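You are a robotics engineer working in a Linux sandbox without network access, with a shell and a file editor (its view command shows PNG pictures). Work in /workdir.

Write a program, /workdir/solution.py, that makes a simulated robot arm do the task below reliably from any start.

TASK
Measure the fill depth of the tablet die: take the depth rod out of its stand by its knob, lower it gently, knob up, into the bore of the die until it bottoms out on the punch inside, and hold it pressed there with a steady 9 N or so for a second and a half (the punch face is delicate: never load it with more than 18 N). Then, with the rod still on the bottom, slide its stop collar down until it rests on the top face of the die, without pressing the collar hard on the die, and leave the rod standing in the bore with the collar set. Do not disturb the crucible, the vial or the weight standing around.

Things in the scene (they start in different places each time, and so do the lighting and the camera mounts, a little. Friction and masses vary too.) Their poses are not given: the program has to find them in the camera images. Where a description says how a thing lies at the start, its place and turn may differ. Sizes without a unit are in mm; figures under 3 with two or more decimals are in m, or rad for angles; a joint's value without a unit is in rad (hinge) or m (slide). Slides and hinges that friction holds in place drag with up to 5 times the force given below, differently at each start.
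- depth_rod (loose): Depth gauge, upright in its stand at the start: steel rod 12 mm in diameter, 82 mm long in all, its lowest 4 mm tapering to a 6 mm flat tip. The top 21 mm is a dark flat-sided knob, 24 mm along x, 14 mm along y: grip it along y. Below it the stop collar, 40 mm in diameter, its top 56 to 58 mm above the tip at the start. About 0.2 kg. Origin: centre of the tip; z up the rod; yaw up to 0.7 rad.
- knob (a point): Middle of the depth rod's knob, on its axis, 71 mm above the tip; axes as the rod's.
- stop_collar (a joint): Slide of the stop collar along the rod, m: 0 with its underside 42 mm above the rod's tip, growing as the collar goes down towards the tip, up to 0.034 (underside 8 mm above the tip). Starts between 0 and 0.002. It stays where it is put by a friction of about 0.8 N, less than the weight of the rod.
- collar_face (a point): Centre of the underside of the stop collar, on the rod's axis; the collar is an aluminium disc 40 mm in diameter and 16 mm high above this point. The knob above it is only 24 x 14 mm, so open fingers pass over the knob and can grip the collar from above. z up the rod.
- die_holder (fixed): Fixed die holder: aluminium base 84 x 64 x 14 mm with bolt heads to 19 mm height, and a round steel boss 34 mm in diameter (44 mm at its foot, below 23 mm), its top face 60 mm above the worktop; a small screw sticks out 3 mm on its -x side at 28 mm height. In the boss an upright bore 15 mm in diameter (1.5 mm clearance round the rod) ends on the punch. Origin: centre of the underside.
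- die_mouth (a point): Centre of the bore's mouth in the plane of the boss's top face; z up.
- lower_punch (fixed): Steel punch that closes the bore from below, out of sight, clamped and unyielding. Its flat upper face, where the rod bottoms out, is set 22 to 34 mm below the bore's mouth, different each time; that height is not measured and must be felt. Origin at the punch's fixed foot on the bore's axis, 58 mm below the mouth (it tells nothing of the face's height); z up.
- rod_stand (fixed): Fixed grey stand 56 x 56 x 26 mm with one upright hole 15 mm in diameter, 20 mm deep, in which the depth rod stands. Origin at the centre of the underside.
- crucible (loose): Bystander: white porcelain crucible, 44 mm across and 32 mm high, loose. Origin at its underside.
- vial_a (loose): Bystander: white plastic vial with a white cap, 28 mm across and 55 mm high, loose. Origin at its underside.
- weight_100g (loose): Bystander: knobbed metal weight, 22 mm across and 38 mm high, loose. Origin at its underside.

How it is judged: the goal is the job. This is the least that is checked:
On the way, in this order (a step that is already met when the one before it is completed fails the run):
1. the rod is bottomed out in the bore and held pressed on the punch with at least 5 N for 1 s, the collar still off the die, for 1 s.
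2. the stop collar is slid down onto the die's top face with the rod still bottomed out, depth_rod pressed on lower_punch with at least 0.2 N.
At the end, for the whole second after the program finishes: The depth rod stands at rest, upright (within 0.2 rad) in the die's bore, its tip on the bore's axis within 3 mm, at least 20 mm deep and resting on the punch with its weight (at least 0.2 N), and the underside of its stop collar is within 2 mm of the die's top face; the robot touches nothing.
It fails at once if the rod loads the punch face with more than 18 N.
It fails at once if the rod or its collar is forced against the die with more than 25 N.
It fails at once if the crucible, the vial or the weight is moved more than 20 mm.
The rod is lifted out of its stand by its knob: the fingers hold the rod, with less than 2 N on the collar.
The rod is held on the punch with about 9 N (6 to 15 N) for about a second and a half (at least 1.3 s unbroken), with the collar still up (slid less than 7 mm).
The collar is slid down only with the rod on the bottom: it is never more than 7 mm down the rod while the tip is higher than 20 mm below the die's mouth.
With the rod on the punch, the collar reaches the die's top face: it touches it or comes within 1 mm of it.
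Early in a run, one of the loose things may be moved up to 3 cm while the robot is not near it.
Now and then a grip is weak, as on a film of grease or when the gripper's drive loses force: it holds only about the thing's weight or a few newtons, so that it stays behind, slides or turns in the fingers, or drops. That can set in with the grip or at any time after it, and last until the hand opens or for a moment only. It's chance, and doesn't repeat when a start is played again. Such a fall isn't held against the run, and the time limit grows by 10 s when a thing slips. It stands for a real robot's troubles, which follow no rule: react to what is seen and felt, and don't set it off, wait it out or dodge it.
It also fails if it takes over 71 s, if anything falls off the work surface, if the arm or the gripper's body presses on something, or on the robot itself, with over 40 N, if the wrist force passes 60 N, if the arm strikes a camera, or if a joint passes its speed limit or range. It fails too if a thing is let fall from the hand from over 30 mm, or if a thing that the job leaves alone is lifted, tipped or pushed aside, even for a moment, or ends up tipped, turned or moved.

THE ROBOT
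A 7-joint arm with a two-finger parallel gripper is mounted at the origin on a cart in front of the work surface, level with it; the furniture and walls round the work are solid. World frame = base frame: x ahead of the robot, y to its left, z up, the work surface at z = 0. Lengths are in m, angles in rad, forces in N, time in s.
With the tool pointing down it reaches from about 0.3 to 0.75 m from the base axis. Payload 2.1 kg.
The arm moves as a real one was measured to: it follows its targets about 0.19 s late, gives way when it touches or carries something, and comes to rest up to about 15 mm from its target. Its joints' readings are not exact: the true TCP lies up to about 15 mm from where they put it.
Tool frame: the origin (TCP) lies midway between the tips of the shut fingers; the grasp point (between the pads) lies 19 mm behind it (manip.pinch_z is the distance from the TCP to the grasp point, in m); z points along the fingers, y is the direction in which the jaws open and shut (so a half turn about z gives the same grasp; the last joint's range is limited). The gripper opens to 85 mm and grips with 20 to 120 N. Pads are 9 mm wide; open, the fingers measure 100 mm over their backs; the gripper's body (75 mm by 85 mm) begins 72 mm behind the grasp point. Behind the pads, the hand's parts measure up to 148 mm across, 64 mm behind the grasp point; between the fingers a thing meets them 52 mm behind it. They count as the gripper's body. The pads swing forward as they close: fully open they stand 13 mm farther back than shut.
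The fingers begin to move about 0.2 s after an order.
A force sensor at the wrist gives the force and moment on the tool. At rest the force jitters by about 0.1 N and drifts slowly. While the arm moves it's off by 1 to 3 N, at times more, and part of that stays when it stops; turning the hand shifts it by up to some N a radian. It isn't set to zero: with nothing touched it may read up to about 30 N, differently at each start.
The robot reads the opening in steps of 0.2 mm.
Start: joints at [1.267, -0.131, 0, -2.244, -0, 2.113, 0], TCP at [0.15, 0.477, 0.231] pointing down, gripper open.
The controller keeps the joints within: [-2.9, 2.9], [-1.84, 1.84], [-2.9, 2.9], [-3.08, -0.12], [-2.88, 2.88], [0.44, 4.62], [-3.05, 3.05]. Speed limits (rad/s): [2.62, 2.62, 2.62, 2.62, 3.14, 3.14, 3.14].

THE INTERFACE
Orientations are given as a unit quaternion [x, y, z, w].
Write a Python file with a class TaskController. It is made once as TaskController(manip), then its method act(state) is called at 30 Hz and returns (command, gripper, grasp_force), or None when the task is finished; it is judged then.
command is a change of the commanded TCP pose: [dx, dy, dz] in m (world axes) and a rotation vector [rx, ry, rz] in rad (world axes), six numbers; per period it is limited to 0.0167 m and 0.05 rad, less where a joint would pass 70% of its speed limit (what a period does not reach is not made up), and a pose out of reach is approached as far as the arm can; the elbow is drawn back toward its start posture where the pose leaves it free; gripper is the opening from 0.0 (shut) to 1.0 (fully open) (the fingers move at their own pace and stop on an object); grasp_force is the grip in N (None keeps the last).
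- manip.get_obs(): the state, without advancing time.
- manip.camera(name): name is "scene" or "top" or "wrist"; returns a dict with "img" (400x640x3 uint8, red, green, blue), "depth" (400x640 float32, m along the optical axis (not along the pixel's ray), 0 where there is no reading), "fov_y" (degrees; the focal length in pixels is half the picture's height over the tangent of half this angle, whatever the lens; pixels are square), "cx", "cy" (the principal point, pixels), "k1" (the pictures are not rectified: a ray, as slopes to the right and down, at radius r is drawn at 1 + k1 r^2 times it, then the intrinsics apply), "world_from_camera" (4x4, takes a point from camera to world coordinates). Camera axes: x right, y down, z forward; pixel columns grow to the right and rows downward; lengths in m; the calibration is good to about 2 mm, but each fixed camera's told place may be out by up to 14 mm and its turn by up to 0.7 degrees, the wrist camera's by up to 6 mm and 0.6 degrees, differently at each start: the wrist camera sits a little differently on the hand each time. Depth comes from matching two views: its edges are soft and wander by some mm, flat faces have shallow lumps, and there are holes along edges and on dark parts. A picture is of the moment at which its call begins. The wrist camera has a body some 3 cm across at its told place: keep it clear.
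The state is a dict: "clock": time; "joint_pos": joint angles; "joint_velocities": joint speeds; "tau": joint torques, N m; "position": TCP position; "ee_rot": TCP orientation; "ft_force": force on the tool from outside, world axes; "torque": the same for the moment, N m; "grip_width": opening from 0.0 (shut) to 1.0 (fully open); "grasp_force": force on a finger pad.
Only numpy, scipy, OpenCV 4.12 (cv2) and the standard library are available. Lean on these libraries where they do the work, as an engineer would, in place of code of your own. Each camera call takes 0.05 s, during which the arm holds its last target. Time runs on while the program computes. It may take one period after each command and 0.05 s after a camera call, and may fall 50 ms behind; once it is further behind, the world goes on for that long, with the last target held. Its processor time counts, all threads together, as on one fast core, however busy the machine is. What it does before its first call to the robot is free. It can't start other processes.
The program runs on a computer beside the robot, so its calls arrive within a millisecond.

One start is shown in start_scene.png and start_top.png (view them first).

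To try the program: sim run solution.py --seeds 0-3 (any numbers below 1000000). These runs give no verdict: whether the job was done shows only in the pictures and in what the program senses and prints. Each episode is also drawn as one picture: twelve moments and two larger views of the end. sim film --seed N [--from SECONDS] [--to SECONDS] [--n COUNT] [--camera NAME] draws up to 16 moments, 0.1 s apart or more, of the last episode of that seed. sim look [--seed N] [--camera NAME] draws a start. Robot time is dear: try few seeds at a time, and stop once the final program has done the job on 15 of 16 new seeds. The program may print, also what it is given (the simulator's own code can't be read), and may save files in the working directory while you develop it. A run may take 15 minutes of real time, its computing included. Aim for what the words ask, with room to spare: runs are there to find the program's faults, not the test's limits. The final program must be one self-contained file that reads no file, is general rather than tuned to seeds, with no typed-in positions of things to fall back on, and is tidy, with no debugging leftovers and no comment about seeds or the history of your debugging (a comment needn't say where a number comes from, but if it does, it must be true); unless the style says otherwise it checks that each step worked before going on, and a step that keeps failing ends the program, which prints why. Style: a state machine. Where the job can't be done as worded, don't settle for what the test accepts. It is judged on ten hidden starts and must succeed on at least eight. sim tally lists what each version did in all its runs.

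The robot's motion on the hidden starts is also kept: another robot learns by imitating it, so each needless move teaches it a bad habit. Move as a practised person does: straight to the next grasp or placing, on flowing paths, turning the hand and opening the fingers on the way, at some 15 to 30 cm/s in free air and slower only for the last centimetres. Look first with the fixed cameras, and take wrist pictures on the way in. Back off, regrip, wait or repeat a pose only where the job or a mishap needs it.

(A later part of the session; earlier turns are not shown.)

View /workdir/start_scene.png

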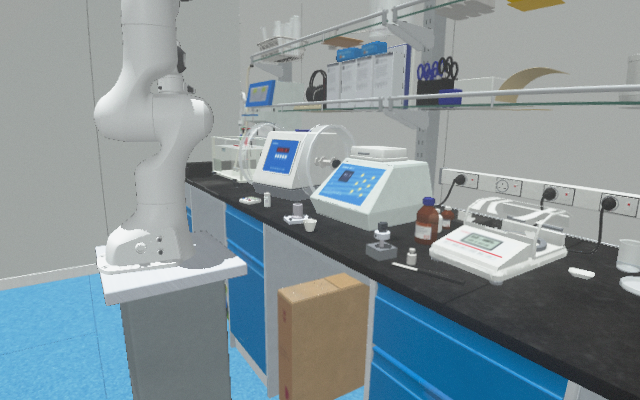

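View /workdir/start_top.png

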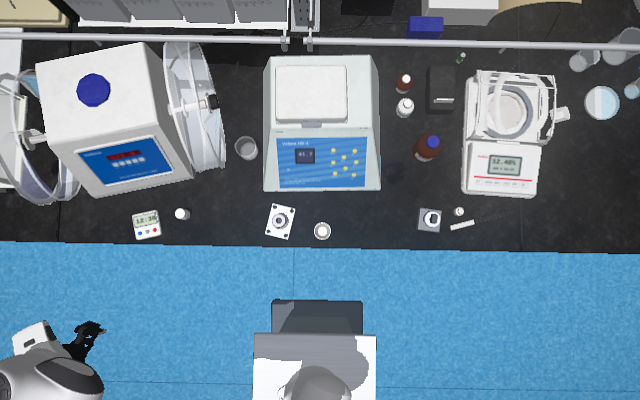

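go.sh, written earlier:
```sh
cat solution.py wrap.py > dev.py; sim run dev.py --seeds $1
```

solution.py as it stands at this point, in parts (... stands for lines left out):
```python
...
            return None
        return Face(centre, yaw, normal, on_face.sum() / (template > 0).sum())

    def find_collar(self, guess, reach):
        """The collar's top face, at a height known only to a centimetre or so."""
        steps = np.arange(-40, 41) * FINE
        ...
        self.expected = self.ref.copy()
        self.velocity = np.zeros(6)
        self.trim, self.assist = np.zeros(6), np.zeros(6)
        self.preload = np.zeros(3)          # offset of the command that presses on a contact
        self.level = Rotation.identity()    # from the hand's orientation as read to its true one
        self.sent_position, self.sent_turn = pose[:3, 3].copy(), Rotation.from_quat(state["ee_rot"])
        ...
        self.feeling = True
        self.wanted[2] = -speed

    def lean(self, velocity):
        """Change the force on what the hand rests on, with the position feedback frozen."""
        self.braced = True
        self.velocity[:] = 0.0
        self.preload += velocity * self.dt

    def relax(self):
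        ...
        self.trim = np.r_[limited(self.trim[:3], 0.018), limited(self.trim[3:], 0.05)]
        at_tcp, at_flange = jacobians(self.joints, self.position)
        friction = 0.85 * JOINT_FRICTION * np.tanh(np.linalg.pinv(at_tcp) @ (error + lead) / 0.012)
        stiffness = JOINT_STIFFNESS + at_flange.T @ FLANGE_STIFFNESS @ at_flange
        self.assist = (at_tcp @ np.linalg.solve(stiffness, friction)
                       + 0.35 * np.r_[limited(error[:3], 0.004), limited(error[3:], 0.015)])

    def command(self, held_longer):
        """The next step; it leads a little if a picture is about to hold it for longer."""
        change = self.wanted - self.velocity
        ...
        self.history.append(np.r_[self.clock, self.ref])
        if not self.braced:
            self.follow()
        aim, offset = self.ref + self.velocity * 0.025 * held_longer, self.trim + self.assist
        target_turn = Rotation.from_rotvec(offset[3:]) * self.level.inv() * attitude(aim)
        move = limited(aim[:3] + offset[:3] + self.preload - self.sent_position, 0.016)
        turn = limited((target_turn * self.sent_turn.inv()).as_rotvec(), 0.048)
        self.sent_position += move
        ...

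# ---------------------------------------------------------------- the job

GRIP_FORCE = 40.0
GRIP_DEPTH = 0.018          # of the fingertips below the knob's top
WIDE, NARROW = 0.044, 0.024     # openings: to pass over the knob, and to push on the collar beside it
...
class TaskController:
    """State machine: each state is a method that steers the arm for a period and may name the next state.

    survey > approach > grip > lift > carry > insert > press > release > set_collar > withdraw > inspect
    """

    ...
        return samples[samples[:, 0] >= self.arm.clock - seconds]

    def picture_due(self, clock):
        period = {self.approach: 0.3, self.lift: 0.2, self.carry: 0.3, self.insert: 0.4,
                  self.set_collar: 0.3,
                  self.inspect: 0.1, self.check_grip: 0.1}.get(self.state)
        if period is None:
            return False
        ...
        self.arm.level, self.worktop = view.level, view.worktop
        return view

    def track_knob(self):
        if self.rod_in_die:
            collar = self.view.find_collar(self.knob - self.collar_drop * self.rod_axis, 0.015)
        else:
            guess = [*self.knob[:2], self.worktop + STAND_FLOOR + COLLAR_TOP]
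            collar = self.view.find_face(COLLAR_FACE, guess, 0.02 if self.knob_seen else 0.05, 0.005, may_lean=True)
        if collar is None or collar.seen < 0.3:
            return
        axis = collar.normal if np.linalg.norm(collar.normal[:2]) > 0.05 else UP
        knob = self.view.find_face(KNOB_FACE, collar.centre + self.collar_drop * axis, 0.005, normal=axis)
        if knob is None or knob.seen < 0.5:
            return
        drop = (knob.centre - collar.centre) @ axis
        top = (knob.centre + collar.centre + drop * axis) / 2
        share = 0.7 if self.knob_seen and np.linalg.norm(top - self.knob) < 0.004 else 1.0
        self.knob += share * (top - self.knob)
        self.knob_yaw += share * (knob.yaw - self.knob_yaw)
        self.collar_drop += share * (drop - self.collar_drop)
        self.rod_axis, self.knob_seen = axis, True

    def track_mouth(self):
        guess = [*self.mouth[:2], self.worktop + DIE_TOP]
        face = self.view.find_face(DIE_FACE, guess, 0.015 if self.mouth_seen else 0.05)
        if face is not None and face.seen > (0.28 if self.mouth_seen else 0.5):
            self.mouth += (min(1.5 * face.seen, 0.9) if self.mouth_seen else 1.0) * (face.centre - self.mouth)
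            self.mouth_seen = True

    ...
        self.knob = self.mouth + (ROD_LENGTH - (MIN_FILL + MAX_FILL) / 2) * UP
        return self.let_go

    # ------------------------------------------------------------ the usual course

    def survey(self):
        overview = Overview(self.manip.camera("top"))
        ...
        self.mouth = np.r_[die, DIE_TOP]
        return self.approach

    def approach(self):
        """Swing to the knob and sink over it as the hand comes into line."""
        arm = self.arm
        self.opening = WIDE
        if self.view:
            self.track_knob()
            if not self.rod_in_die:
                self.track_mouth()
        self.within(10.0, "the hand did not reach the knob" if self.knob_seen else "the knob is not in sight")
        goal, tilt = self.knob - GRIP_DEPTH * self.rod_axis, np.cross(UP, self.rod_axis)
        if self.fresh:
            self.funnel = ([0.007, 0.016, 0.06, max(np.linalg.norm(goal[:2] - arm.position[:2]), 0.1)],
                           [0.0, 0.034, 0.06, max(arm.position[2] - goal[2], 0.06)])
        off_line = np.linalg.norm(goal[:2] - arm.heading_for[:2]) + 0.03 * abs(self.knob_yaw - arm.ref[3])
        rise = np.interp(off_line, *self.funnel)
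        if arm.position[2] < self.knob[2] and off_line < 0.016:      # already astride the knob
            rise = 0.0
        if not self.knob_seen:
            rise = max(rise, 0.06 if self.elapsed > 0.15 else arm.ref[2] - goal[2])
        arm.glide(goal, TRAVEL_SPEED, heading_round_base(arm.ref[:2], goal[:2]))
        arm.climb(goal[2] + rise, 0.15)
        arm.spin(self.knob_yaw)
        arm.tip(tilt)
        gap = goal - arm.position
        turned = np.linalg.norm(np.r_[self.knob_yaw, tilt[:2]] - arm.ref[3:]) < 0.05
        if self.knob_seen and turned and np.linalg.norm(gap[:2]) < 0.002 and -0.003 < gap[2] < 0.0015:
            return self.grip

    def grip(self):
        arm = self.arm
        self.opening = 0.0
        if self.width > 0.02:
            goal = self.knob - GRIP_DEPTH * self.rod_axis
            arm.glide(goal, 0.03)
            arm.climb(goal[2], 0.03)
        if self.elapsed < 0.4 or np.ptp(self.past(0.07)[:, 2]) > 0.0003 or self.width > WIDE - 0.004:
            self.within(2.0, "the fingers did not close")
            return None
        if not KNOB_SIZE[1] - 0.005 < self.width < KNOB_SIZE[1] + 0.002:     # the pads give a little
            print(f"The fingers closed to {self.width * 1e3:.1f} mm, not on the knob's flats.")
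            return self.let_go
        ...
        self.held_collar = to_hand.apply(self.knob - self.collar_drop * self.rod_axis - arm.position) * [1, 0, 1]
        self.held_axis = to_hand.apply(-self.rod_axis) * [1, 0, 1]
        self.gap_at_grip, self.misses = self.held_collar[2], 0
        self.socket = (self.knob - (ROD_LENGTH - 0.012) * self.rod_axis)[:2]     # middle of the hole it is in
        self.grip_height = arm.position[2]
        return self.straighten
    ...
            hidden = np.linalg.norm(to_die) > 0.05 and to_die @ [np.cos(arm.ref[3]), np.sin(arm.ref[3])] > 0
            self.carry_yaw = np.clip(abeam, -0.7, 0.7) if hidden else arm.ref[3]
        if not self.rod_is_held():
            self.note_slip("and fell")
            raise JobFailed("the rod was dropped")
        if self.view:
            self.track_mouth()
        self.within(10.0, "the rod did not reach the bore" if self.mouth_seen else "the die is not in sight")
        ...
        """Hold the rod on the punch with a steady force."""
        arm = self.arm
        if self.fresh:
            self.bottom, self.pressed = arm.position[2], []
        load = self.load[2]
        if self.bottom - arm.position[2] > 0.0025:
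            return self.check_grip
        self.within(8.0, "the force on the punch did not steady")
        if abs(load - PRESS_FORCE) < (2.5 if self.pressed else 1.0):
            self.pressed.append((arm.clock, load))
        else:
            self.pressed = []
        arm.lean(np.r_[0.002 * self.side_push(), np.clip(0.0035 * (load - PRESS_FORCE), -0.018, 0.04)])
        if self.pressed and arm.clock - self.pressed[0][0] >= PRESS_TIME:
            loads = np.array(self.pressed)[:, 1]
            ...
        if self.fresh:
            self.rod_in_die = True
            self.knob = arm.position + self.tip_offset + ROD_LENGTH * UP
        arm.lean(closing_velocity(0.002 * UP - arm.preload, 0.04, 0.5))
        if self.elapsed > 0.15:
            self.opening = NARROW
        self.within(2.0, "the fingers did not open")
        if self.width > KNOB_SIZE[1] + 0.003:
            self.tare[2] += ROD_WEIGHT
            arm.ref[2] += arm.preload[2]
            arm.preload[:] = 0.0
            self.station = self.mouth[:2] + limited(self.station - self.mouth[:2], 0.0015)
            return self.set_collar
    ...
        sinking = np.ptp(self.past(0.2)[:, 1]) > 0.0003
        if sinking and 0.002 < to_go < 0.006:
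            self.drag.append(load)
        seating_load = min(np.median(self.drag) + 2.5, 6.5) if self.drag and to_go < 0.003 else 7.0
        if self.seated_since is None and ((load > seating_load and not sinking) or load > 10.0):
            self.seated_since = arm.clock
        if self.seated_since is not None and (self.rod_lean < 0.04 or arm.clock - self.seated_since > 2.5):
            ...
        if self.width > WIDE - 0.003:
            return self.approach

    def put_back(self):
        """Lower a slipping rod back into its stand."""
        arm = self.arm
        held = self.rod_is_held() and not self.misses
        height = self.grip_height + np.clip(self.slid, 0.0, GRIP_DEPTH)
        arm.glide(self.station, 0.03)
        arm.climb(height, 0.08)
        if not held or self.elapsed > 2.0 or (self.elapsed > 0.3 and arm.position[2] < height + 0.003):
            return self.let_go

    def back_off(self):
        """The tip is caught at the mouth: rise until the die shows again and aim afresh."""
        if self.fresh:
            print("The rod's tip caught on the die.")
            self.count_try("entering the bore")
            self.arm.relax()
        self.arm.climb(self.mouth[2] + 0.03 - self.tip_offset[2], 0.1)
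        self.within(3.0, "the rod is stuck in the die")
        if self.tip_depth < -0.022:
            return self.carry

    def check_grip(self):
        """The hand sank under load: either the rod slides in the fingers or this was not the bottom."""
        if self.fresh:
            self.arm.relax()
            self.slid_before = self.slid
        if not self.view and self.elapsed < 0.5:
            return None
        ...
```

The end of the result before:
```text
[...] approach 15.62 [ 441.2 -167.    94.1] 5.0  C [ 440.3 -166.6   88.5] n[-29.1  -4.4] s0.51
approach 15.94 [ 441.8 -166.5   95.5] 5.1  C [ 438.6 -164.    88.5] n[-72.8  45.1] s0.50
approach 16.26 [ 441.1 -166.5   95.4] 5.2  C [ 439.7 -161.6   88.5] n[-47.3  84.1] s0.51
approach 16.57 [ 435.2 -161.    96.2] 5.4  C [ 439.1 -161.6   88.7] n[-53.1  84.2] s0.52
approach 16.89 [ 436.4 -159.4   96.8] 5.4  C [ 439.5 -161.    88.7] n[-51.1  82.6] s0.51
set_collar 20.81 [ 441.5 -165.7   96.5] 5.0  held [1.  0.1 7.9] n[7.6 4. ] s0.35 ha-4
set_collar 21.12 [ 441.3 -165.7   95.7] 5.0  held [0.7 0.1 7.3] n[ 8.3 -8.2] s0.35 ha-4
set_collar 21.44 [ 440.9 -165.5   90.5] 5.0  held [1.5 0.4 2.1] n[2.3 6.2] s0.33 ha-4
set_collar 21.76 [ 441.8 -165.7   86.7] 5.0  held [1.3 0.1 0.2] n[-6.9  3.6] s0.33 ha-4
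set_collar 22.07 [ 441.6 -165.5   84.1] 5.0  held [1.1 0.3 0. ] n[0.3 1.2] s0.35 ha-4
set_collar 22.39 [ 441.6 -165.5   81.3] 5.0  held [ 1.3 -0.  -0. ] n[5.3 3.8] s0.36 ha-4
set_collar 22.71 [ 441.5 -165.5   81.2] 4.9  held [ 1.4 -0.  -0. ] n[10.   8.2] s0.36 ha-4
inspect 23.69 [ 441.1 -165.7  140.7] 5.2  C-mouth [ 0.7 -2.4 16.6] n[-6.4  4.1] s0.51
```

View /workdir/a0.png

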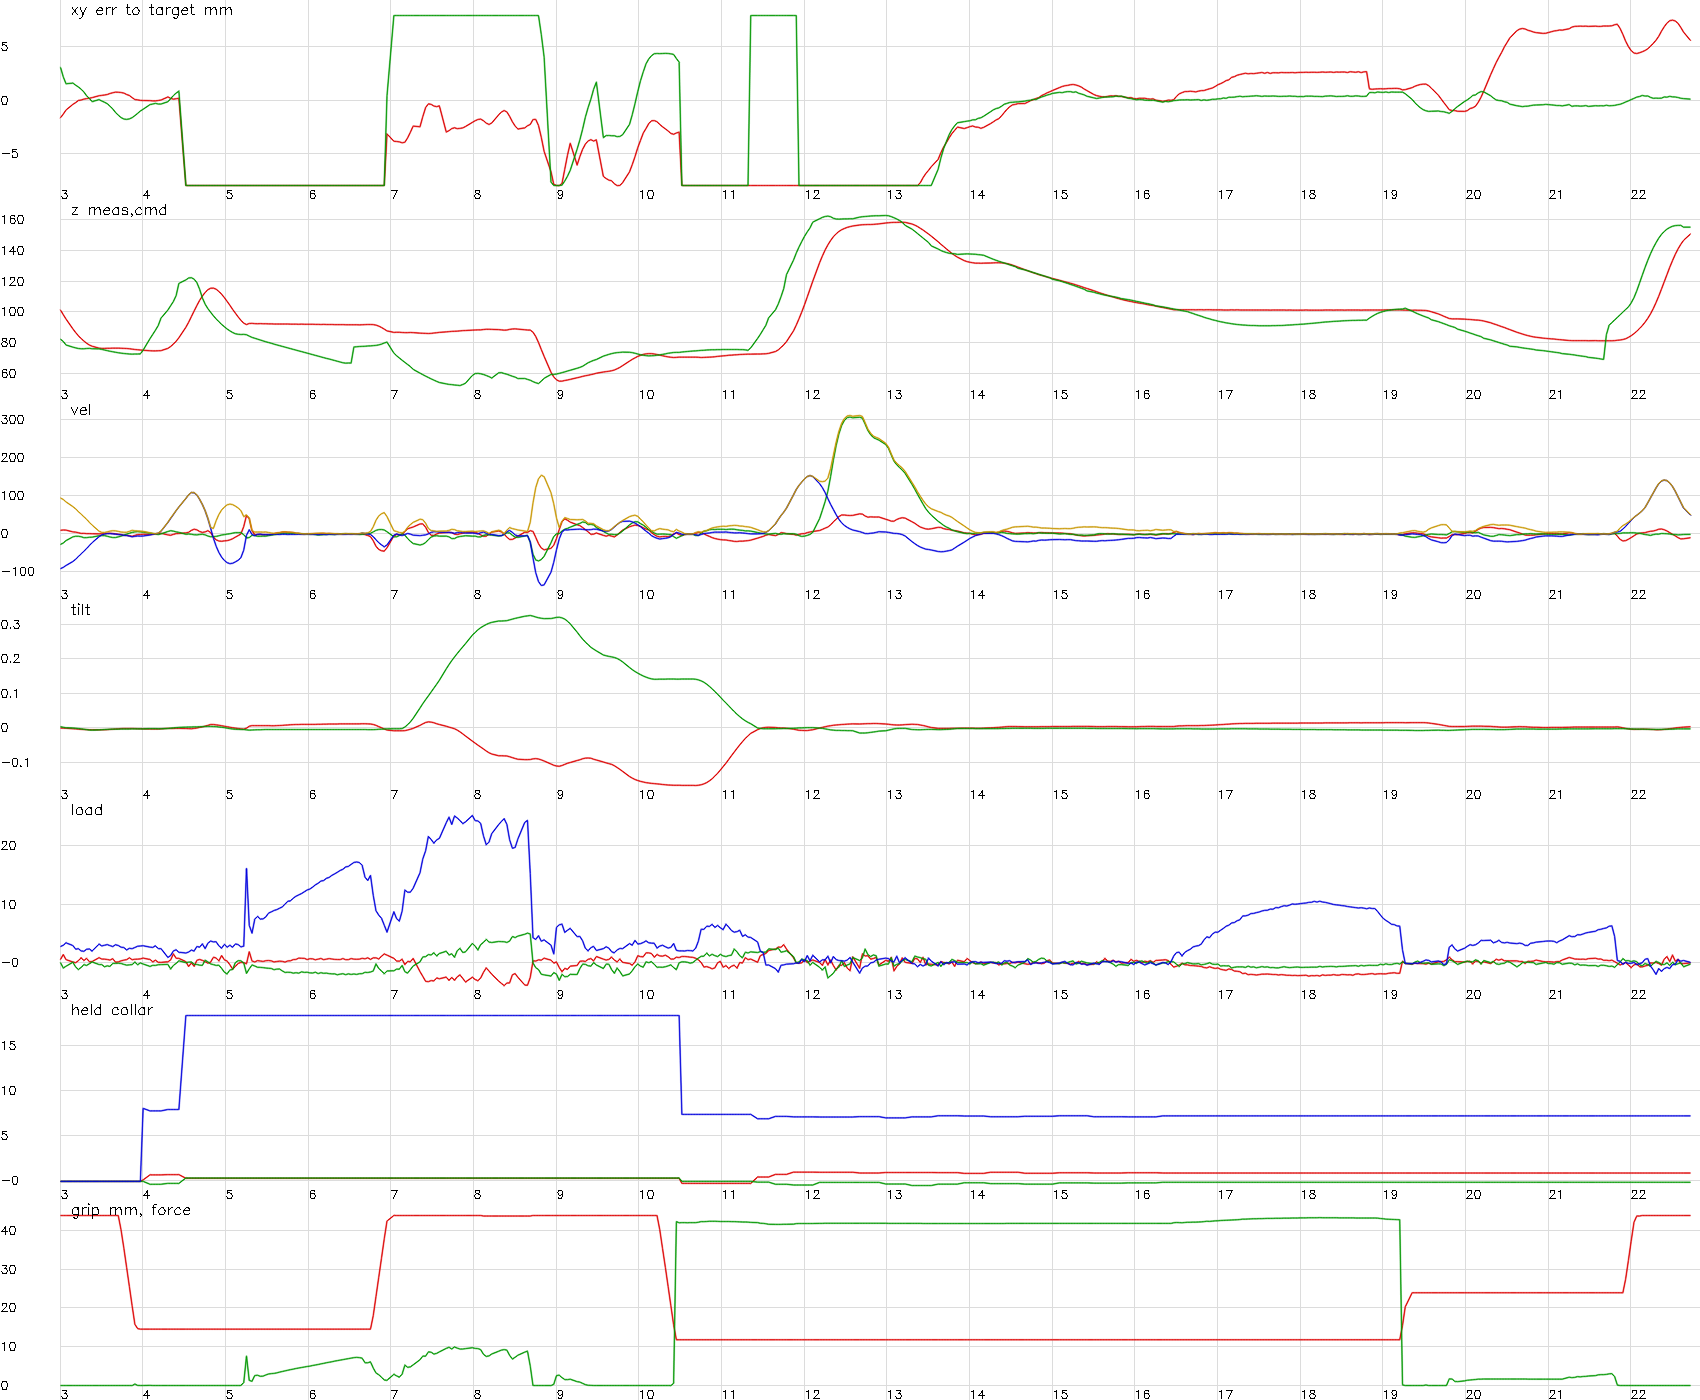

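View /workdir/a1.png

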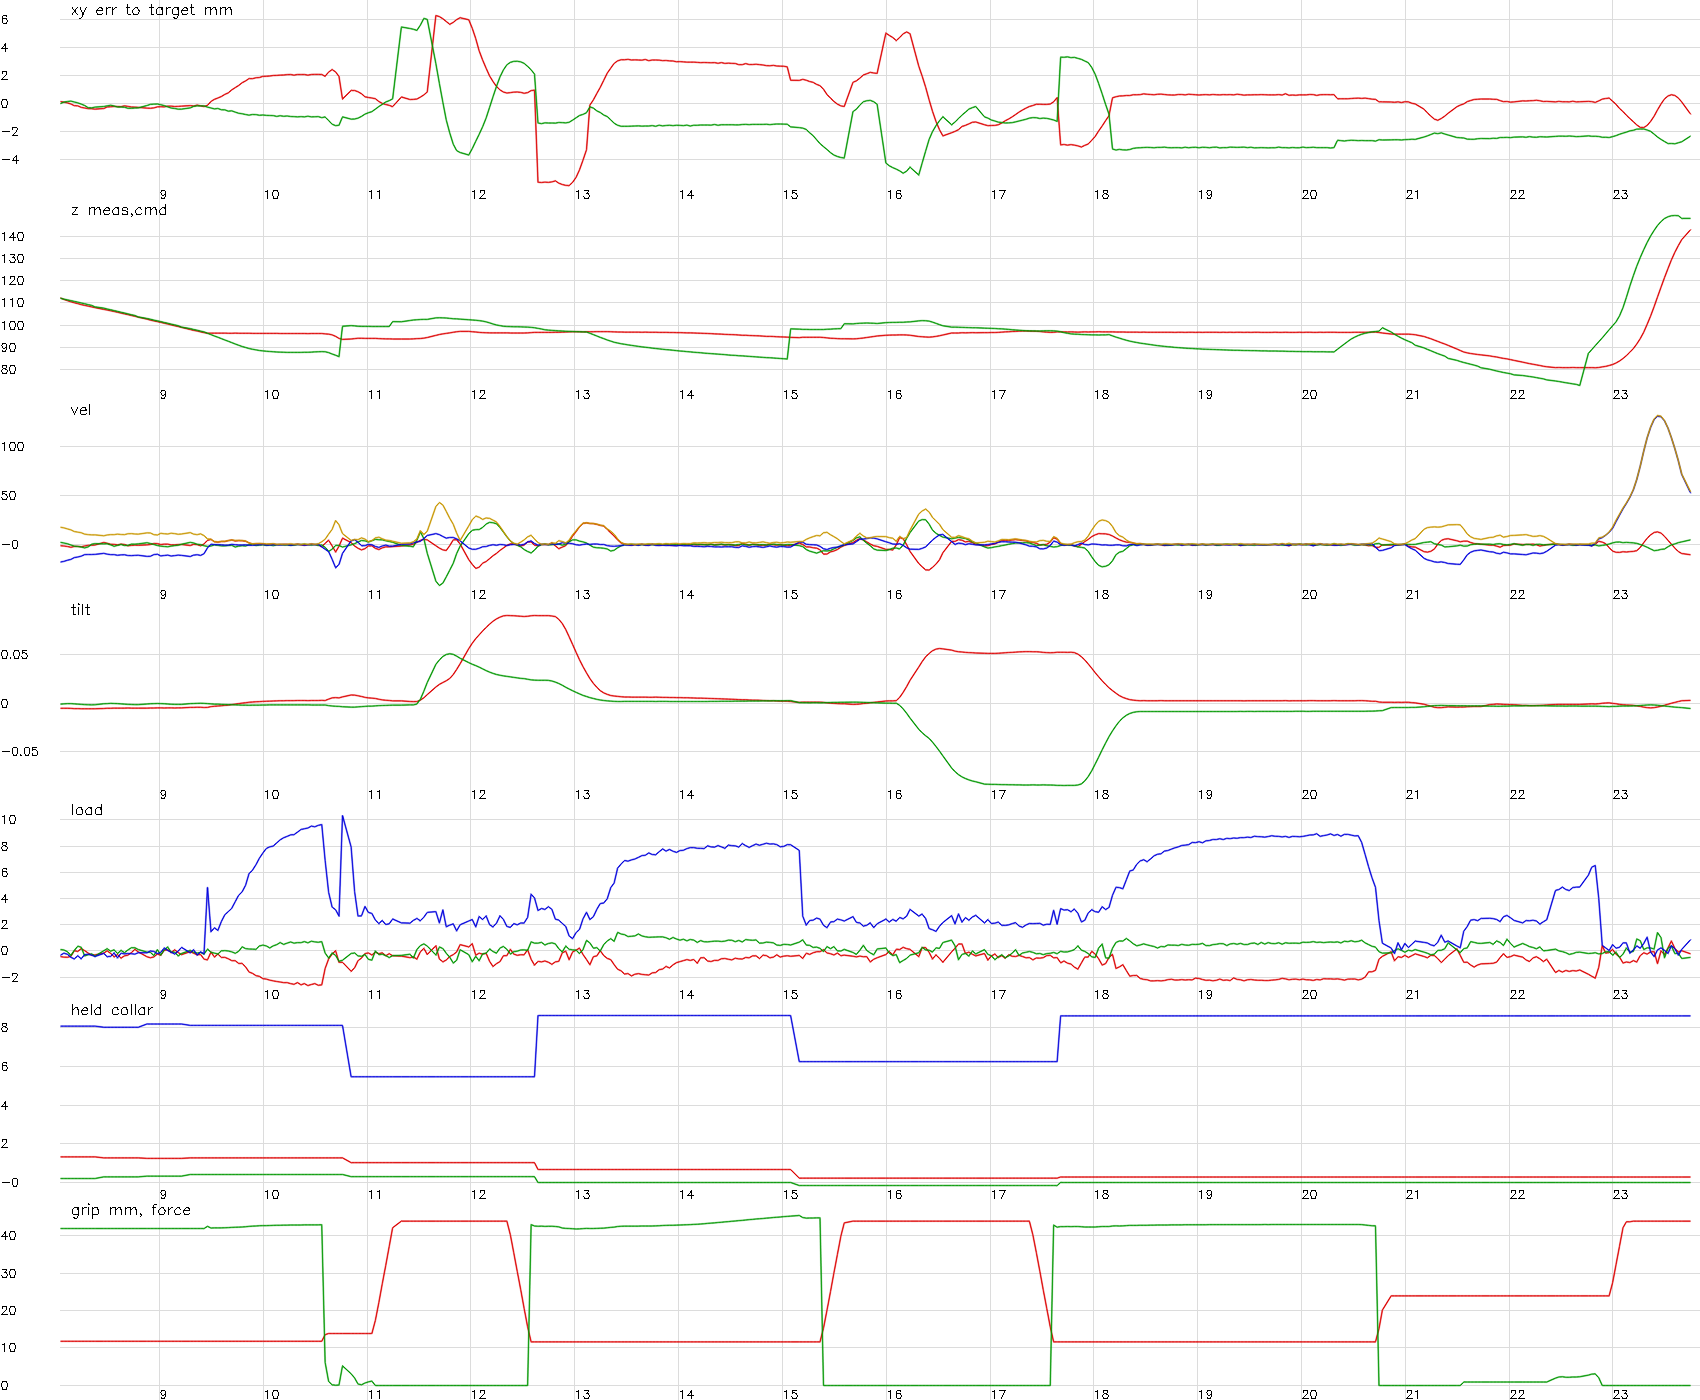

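```bash
cd /workdir; python3 - <<'E'
s=open('solution.py').read()
def rep(a,b,n=1):
    global s
    assert s.count(a)==n,(a,s.count(a))
    s=s.replace(a,b)
def swap(start,end,new):
    global s
    a=s.index(start);b=s.index(end,a) if end else len(s)
    s=s[:a]+new+s[b:]
rep("self.preload = np.zeros(3)          # offset of the command that presses on a contact",
    "self.preload = np.zeros(3)          # force asked of the arm against a contact, N\n        self.compliance = np.zeros((6, 3))  # offset of the command per newton of it")
rep("def lean(self, velocity):","def lean(self, rate):")
rep("self.preload += velocity * self.dt","self.preload += rate * self.dt")
swap("        stiffness = JOINT_STIFFNESS +","    def command",'''        give = at_tcp @ np.linalg.inv(JOINT_STIFFNESS + at_flange.T @ FLANGE_STIFFNESS @ at_flange)
        self.assist = give @ friction + 0.35 * np.r_[limited(error[:3], 0.004), limited(error[3:], 0.015)]
        self.compliance = give @ at_tcp[:3].T

''')
rep("aim, offset = self.ref + self.velocity * 0.025 * held_longer, self.trim + self.assist",
    "aim = self.ref + self.velocity * 0.025 * held_longer\n        offset = self.trim + self.assist + self.compliance @ self.preload")
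rep(" + offset[:3] + self.preload - "," + offset[:3] - ")
rep("arm.lean(np.r_[0.002 * self.side_push(), np.clip(0.0035 * (load - PRESS_FORCE), -0.018, 0.04)])",
    "arm.lean(np.r_[1.5 * self.side_push(), np.clip(2.8 * (load - PRESS_FORCE), -15.0, 30.0)])")
rep("arm.lean(closing_velocity(0.004 * UP - arm.preload, 0.04, 0.5))" if 0 else "arm.lean(closing_velocity(0.002 * UP - arm.preload, 0.04, 0.5))","arm.lean(limited(-12.0 * arm.preload, 35.0))")
rep('''            arm.ref[2] += arm.preload[2]
''','')
rep("GRIP_FORCE = 40.0","GRIP_FORCE = 60.0")
rep("KNOB_SIZE[1] - 0.005 < self.width","KNOB_SIZE[1] - 0.0055 < self.width")
# knob above a collar that may have slid
rep('''    def find_collar(self''','''    def find_knob(self, collar, axis, drop):
        """The knob's top face, expected at drop above the collar's, or higher if the collar has slid."""
        for rise in (drop, *np.arange(drop + 0.006, 0.06, 0.006)):
            knob = self.find_face(KNOB_FACE, collar.centre + rise * axis, 0.005, normal=axis)
            if knob is not None and knob.seen > 0.5:
                return knob
            if not collar_may_have_slid:
                break
        return None

    def find_collar(self''')
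swap("    def find_knob(self, collar","    def find_collar(self",'')
swap("    def track_knob","    def track_mouth",'''    def track_knob(self):
        if self.rod_in_die:
            collar = self.view.find_collar(self.knob - self.collar_drop * self.rod_axis, 0.015)
        else:
            guess = [*self.knob[:2], self.worktop + STAND_FLOOR + COLLAR_TOP]
            collar = self.view.find_face(COLLAR_FACE, guess, 0.02 if self.knob_seen else 0.05, 0.005, may_lean=True)
        if collar is None or collar.seen < 0.3:
            return
        axis = collar.normal if np.linalg.norm(collar.normal[:2]) > 0.05 else UP
        # A fall down the bore can jolt the collar along the rod.
        for jolt in (0.0, 0.006, 0.012, 0.018) if self.rod_in_die and not self.knob_seen else (0.0,):
            knob = self.view.find_face(KNOB_FACE, collar.centre + (self.collar_drop + jolt) * axis, 0.005, normal=axis)
            if knob is not None and knob.seen > 0.5:
                break
        else:
            return
        drop = (knob.centre - collar.centre) @ axis
        top = (knob.centre + collar.centre + drop * axis) / 2
        share = 0.7 if self.knob_seen and np.linalg.norm(top - self.knob) < 0.004 else 1.0
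        self.knob += share * (top - self.knob)
        self.knob_yaw += share * (knob.yaw - self.knob_yaw)
        self.collar_drop += share * (drop - self.collar_drop)
        self.rod_axis, self.knob_seen = axis, True

''')
swap("    def approach","    def grip",'''    def approach(self):
        """Swing to the knob and sink over it as the hand comes into line."""
        arm = self.arm
        self.opening = WIDE
        if self.view:
            self.track_knob()
            if not self.rod_in_die:
                self.track_mouth()
        goal, tilt = self.knob - GRIP_DEPTH * self.rod_axis, np.cross(UP, self.rod_axis)
        gap = goal - arm.position
        if self.fresh:
            self.funnel = ([0.007, 0.016, 0.06, max(np.linalg.norm(gap[:2]), 0.1)],
                           [0.0, 0.034, 0.06, max(-gap[2], 0.06)])
            self.free_force = self.force[2]
        self.within(10.0, "the hand did not reach the knob" if self.knob_seen else "the knob is not in sight")
        if arm.position[2] > self.knob[2] + 0.01:
            self.free_force += (self.force[2] - self.free_force) * arm.dt / 0.3
        elif self.force[2] - self.free_force > 6.0:
            return self.rise_clear
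        off_line = np.linalg.norm(goal[:2] - arm.heading_for[:2]) + 0.03 * abs(self.knob_yaw - arm.ref[3])
        astride = arm.position[2] < self.knob[2] - 0.005 and off_line < 0.016
        rise = 0.0 if astride else np.interp(off_line, *self.funnel)
        if not self.knob_seen:
            rise = max(rise, 0.06)
        arm.glide(goal, TRAVEL_SPEED if not astride else 0.04, heading_round_base(arm.ref[:2], goal[:2]))
        arm.climb(goal[2] + rise, 0.15)
        arm.spin(self.knob_yaw)
        arm.tip(tilt)
        turned = np.linalg.norm(np.r_[self.knob_yaw, tilt[:2]] - arm.ref[3:]) < 0.05
        if self.knob_seen and turned and np.linalg.norm(gap[:2]) < 0.002 and -0.003 < gap[2] < 0.0015:
            return self.grip

''')
swap("        self.socket = (","    def carry",'''        hole = self.mouth if self.rod_in_die else self.knob - (ROD_LENGTH - 0.012) * self.rod_axis
        self.socket, self.grip_height = hole[:2].copy(), arm.position[2]
        return self.straighten

    def straighten(self):
        """Bring the rod upright if it leaned in its hole."""
        arm = self.arm
        self.station = self.socket - self.hold_rod_upright()[:2]
        arm.glide(self.station, 0.02)
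        arm.sink(0.0)
        self.within(3.0, "the leaning rod would not come upright")
        lean = np.linalg.norm(arm.turn.apply(self.held_axis)[:2])
        if lean < (0.03 if self.fresh or self.elapsed > 1.5 else 0.012):
            return self.insert if self.rod_in_die else self.lift

    def lift(self):
        """Draw the rod straight up out of its stand, and see that it comes along."""
        arm = self.arm
        if self.fresh:
            self.seen_risen = 0.0
        if not self.rod_is_held() or self.misses or self.slid > 0.004:
            self.note_slip("at the stand")
            return self.put_back
        self.within(4.0, "the rod did not come out of its stand")
        risen = arm.position[2] - self.grip_height
        if self.view:
            self.seen_risen = self.view.tcp[2] - self.grip_height
        arm.glide(self.station, 0.03)
        arm.climb(self.worktop + CARRY_HEIGHT - self.tip_offset[2], 0.06 if self.seen_risen < 0.005 else 0.15)
        if risen - self.slid > 0.022 and self.seen_risen > 0.005:
            return self.carry

''')
rep('''            self.note_slip("and fell")
            raise JobFailed("the rod was dropped")
''','''            return self.lost_on_the_way()
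''')
rep('''    # ------------------------------------------------------------ the usual course
''','''    def lost_on_the_way(self):
        """A rod that left the fingers over the die or the stand may have dropped into its hole."""
        here = self.arm.position[:2]
        if np.linalg.norm(here - self.mouth[:2]) < 0.015:
            return self.lost_at_die("over the die")
        self.note_slip("on the way")
        if np.linalg.norm(here - self.socket) > 0.05:
            raise JobFailed("the rod fell on the worktop and cannot be stood up again by this program")
        return self.let_go

    # ------------------------------------------------------------ the usual course
''')
swap("    def put_back","    def back_off",'''    def put_back(self):
        """Lower a slipping rod until it stands in its stand again, or has left the fingers."""
        arm = self.arm
        if self.fresh:
            arm.relax()
        held = self.rod_is_held() and not self.misses and self.slid < GRIP_DEPTH - 0.003
        aloft = arm.position[2] - self.grip_height - self.slid
        blocked = self.past(0.1)[:, 5].mean() - self.free_force > 4.0
        arm.glide(self.station, 0.03)
        arm.sink(0.025 if self.elapsed > 0.3 else 0.0)
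        if not held or blocked or self.elapsed > 3.0 or (self.view and self.elapsed > 0.3 and aloft < 0.004):
            return self.let_go

    def rise_clear(self):
        """A finger came down on the rod: rise and look again."""
        if self.fresh:
            print("A finger touched the rod on the way in.")
            self.count_try("getting over the knob")
            self.arm.relax()
            self.knob_seen = False
        self.arm.climb(self.knob[2] + 0.03, 0.1)
        self.within(3.0, "the hand did not come clear of the rod")
        if self.arm.position[2] > self.knob[2] + 0.02:
            return self.approach

''')
rep("self.inspect: 0.1, self.check_grip: 0.1}","self.inspect: 0.1, self.check_grip: 0.1, self.put_back: 0.15}")
rep("self.lift: 0.2,","self.lift: 0.15,")
rep('''        seating_load = min(np.median(self.drag) + 2.5, 6.5) if self.drag and to_go < 0.003 else 7.0
''','''        drag_known = self.drag and to_go < 0.003 and "setting the collar" not in self.tries
        seating_load = min(np.median(self.drag) + 2.5, 6.5) if drag_known else 7.0
''')
rep('''            self.bottom, self.pressed = arm.position[2], []
''','''            self.bottom, self.pressed = arm.position[2], []
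            jolted = self.collar_drop - (ROD_LENGTH - COLLAR_TOP)
            if jolted > 0.005:
                print(f"The collar has been jolted {jolted * 1e3:.0f} mm down the rod before the press.")
''')
rep("survey > approach > grip > lift > carry > insert > press > release > set_collar > withdraw > inspect","survey > approach > grip > straighten > lift > carry > insert > press > release > set_collar >\n    withdraw > inspect")
open('solution.py','w').write(s)
E
cat > st.py <<'E'
import sys,pickle,numpy as np
from scipy.spatial.transform import Rotation as R
np.set_printoptions(precision=1,suppress=True,linewidth=200)
for f in sys.argv[1:]:
    d=pickle.load(open(f,'rb'));L=d['log'];g=lambda k:np.array([l[k] for l in L]);st=g('state');p=g('position')*1e3;F=g('ft_force')-g('tare');m=g('mouth')*1e3
    tip=p+1e3*R.from_quat(g('turn')).apply(np.nan_to_num(g('hc')+(0.082-g('cd'))[:,None]*g('ha')))
    k=np.nonzero(st=='press')[0];c=np.nonzero(st=='set_collar')[0];i=np.nonzero(st=='insert')[0]
    if not len(c):continue
    e=(tip-m)[i];j=np.argmin(abs(e[:,2]))
    print(f[-12:],'gap%.1f'%(g('hc')[k[0],2]*1e3),'entry',e[j,:2],'insF',abs(F[i]).max(0),'press move',p[k[-1]]-p[k[0]],'F',F[k[-1]],'max%.1f'%F[k,2].max(),'lean%.2f'%g('lean')[c].max(),'seat',p[c[-1]]-m[c[-1]],'Fc%.1f/%.1f'%(np.median(F[c[len(c)//2:],2]),F[c[-1]:c[-1]+8,2].max()))
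E
python3 st.py data/run_229*; rm data/run_*;  sh go.sh 10 | grep -v drawn; sh go.sh 18-21 | grep -v drawn; python3 st.py data/run_*
```

```text
22900552.pkl gap8.3 entry [ 0.5 -1. ] insF [0.9 0.8 3.8] press move [ 0.8 -0.4 -0.2] F [-1.9  0.5  9.3] max10.0 lean0.09 seat [ 4.4  0.9 16.5] Fc3.0/5.5
22900733.pkl gap6.7 entry [-0.7 -0.7] insF [0.9 0.8 2.4] press move [ 1.2 -0.  -0.1] F [-1.9 -0.   9.6] max9.7 lean0.02 seat [ 0.3 -0.2 16.9] Fc3.3/6.8
22910276.pkl gap8.0 entry [-0.2  0.3] insF [0.9 0.7 4.1] press move [ 3.4 -0.7 -1.4] F [-1.2 -0.7  9.8] max11.0 lean0.05 seat [ 2.5 -3.1 15.5] Fc0.8/4.2
22915900.pkl gap8.4 entry [-0.5  0.3] insF [0.7 1.  0.6] press move [ 1.7  0.4 -0.2] F [-2.  -0.9  9.9] max10.0 lean0.02 seat [-0.2 -0.  16. ] Fc3.7/6.6
22966113.pkl gap9.2 entry [0.8 0.9] insF [0.7 0.6 2.4] press move [ 0.8 -0.5 -0.3] F [-1.6  0.8  8.7] max10.6 lean0.02 seat [ 0.5 -0.2 17. ] Fc1.7/5.0
22982227.pkl gap8.3 entry [1.4 0.6] insF [0.8 1.1 4. ] press move [ 1.4 -0.1 -0.3] F [-1.6  1.   8.8] max10.8 lean0.02 seat [ 0.6 -0.2 15.7] Fc2.9/5.6
22984858.pkl gap8.5 entry [0.8 0.7] insF [0.8 0.8 0.8] press move [ 1.3  0.2 -0.1] F [-2.1 -1.   9.7] max10.0 lean0.02 seat [ 0.6  0.1 15.1] Fc3.7/6.7
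22996241.pkl gap7.9 entry [-0.3  0.4] insF [0.5 0.6 0.6] press move [ 1.8  1.  -0.1] F [-1.8 -0.8  9.3] max11.0 lean0.04 seat [ 0.4  0.2 16. ] Fc2.8/5.7
seed 10: ran (18.21 s, 0.12 s of it while the program computed)
  peaks (forces smoothed over 0.04 s; joint_speed as a share of its limit): {'wrist_N': 8.84, 'joint_speed': 0.25}
  printed:
    Pressed on the punch with 8.2 to 11.0 N for 1.5 s, 27.6 mm deep.
    Collar set: gap to the die -0.1 mm, lean 0.01 rad. Fill depth 27.4 mm.
    approach@0.00 grip@4.32 lift@4.85 carry@5.52 insert@8.30 press@10.83 release@13.23 set_collar@13.67 withdraw@15.82 inspect@16.75
    data/run_23486154.pkl
1 run
seed 18: ran (16.7 s, 0.05 s of it while the program computed)
  peaks (forces smoothed over 0.04 s; joint_speed as a share of its limit): {'wrist_N': 7.85, 'joint_speed': 0.21}
  printed:
    Pressed on the punch with 8.0 to 10.0 N for 1.5 s, 23.1 mm deep.
    Collar set: gap to the die +0.1 mm, lean 0.01 rad. Fill depth 23.3 mm.
    approach@0.00 grip@2.98 lift@3.52 carry@4.27 insert@6.73 press@8.78 release@11.22 set_collar@11.65 withdraw@14.30 inspect@15.27
    data/run_23572367.pkl
seed 19: ran (17.37 s, 0.07 s of it while the program computed)
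  peaks (forces smoothed over 0.04 s; joint_speed as a share of its limit): {'wrist_N': 8.43, 'joint_speed': 0.2}
  printed:
    Pressed on the punch with 8.0 to 10.5 N for 1.5 s, 29.7 mm deep.
    Collar set: gap to the die -0.2 mm, lean 0.01 rad. Fill depth 29.4 mm.
    approach@0.00 grip@3.45 lift@3.98 carry@4.77 insert@7.45 press@10.08 release@12.28 set_collar@12.72 withdraw@15.02 inspect@15.92
    data/run_23572640.pkl
seed 20: ran (16.84 s, 0.09 s of it while the program computed)
  peaks (forces smoothed over 0.04 s; joint_speed as a share of its limit): {'wrist_N': 7.47, 'joint_speed': 0.24}
  printed:
    Pressed on the punch with 8.1 to 9.3 N for 1.5 s, 30.9 mm deep.
    Collar set: gap to the die -0.1 mm, lean 0.01 rad. Fill depth 30.7 mm.
    approach@0.00 grip@2.97 lift@3.50 carry@4.20 insert@6.95 press@9.73 release@11.63 set_collar@12.07 withdraw@14.47 inspect@15.37
    data/run_23560719.pkl
seed 21: ran (17.6 s, 0.12 s of it while the program computed)
  peaks (forces smoothed over 0.04 s; joint_speed as a share of its limit): {'wrist_N': 7.22, 'joint_speed': 0.22}
  printed:
    Pressed on the punch with 8.0 to 10.0 N for 1.5 s, 22.5 mm deep.
    Collar set: gap to the die +0.1 mm, lean 0.01 rad. Fill depth 22.3 mm.
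    approach@0.00 grip@3.95 lift@4.48 carry@5.18 insert@7.55 press@9.50 release@12.00 set_collar@12.43 withdraw@15.18 inspect@16.15
    data/run_23557421.pkl
4 run
23486154.pkl gap8.0 entry [0.5 0.7] insF [0.6 0.9 2.8] press move [ 0.2  0.2 -0.2] F [-1.2  0.   9.8] max11.0 lean0.04 seat [ 1.5 -1.4 15.6] Fc0.9/3.5
23557421.pkl gap7.8 entry [-0.3  0.1] insF [0.5 0.8 0.9] press move [ 0.4  0.1 -0.2] F [-1.   0.1 10.1] max10.1 lean0.03 seat [ 1.5 -1.4 15.5] Fc2.8/5.8
23560719.pkl gap6.9 entry [1.5 1. ] insF [0.6 0.4 0.5] press move [ 0.1 -0.1 -0.3] F [-0.8  0.8  9. ] max9.3 lean0.02 seat [-0.2 -0.6 15.5] Fc3.5/6.4
23572367.pkl gap8.0 entry [ 0.5 -0.9] insF [0.6 1.  0.8] press move [ 0.3 -0.2 -0.2] F [-0.7  0.1 10. ] max10.0 lean0.02 seat [ 0.  -0.8 16.3] Fc2.7/5.8
23572640.pkl gap8.2 entry [ 0.1 -0.4] insF [0.6 0.4 2.6] press move [ 0.  -0.3 -0.3] F [-1.  -0.4  9.3] max10.6 lean0.03 seat [-0.4  0.5 15.1] Fc1.5/4.4
```

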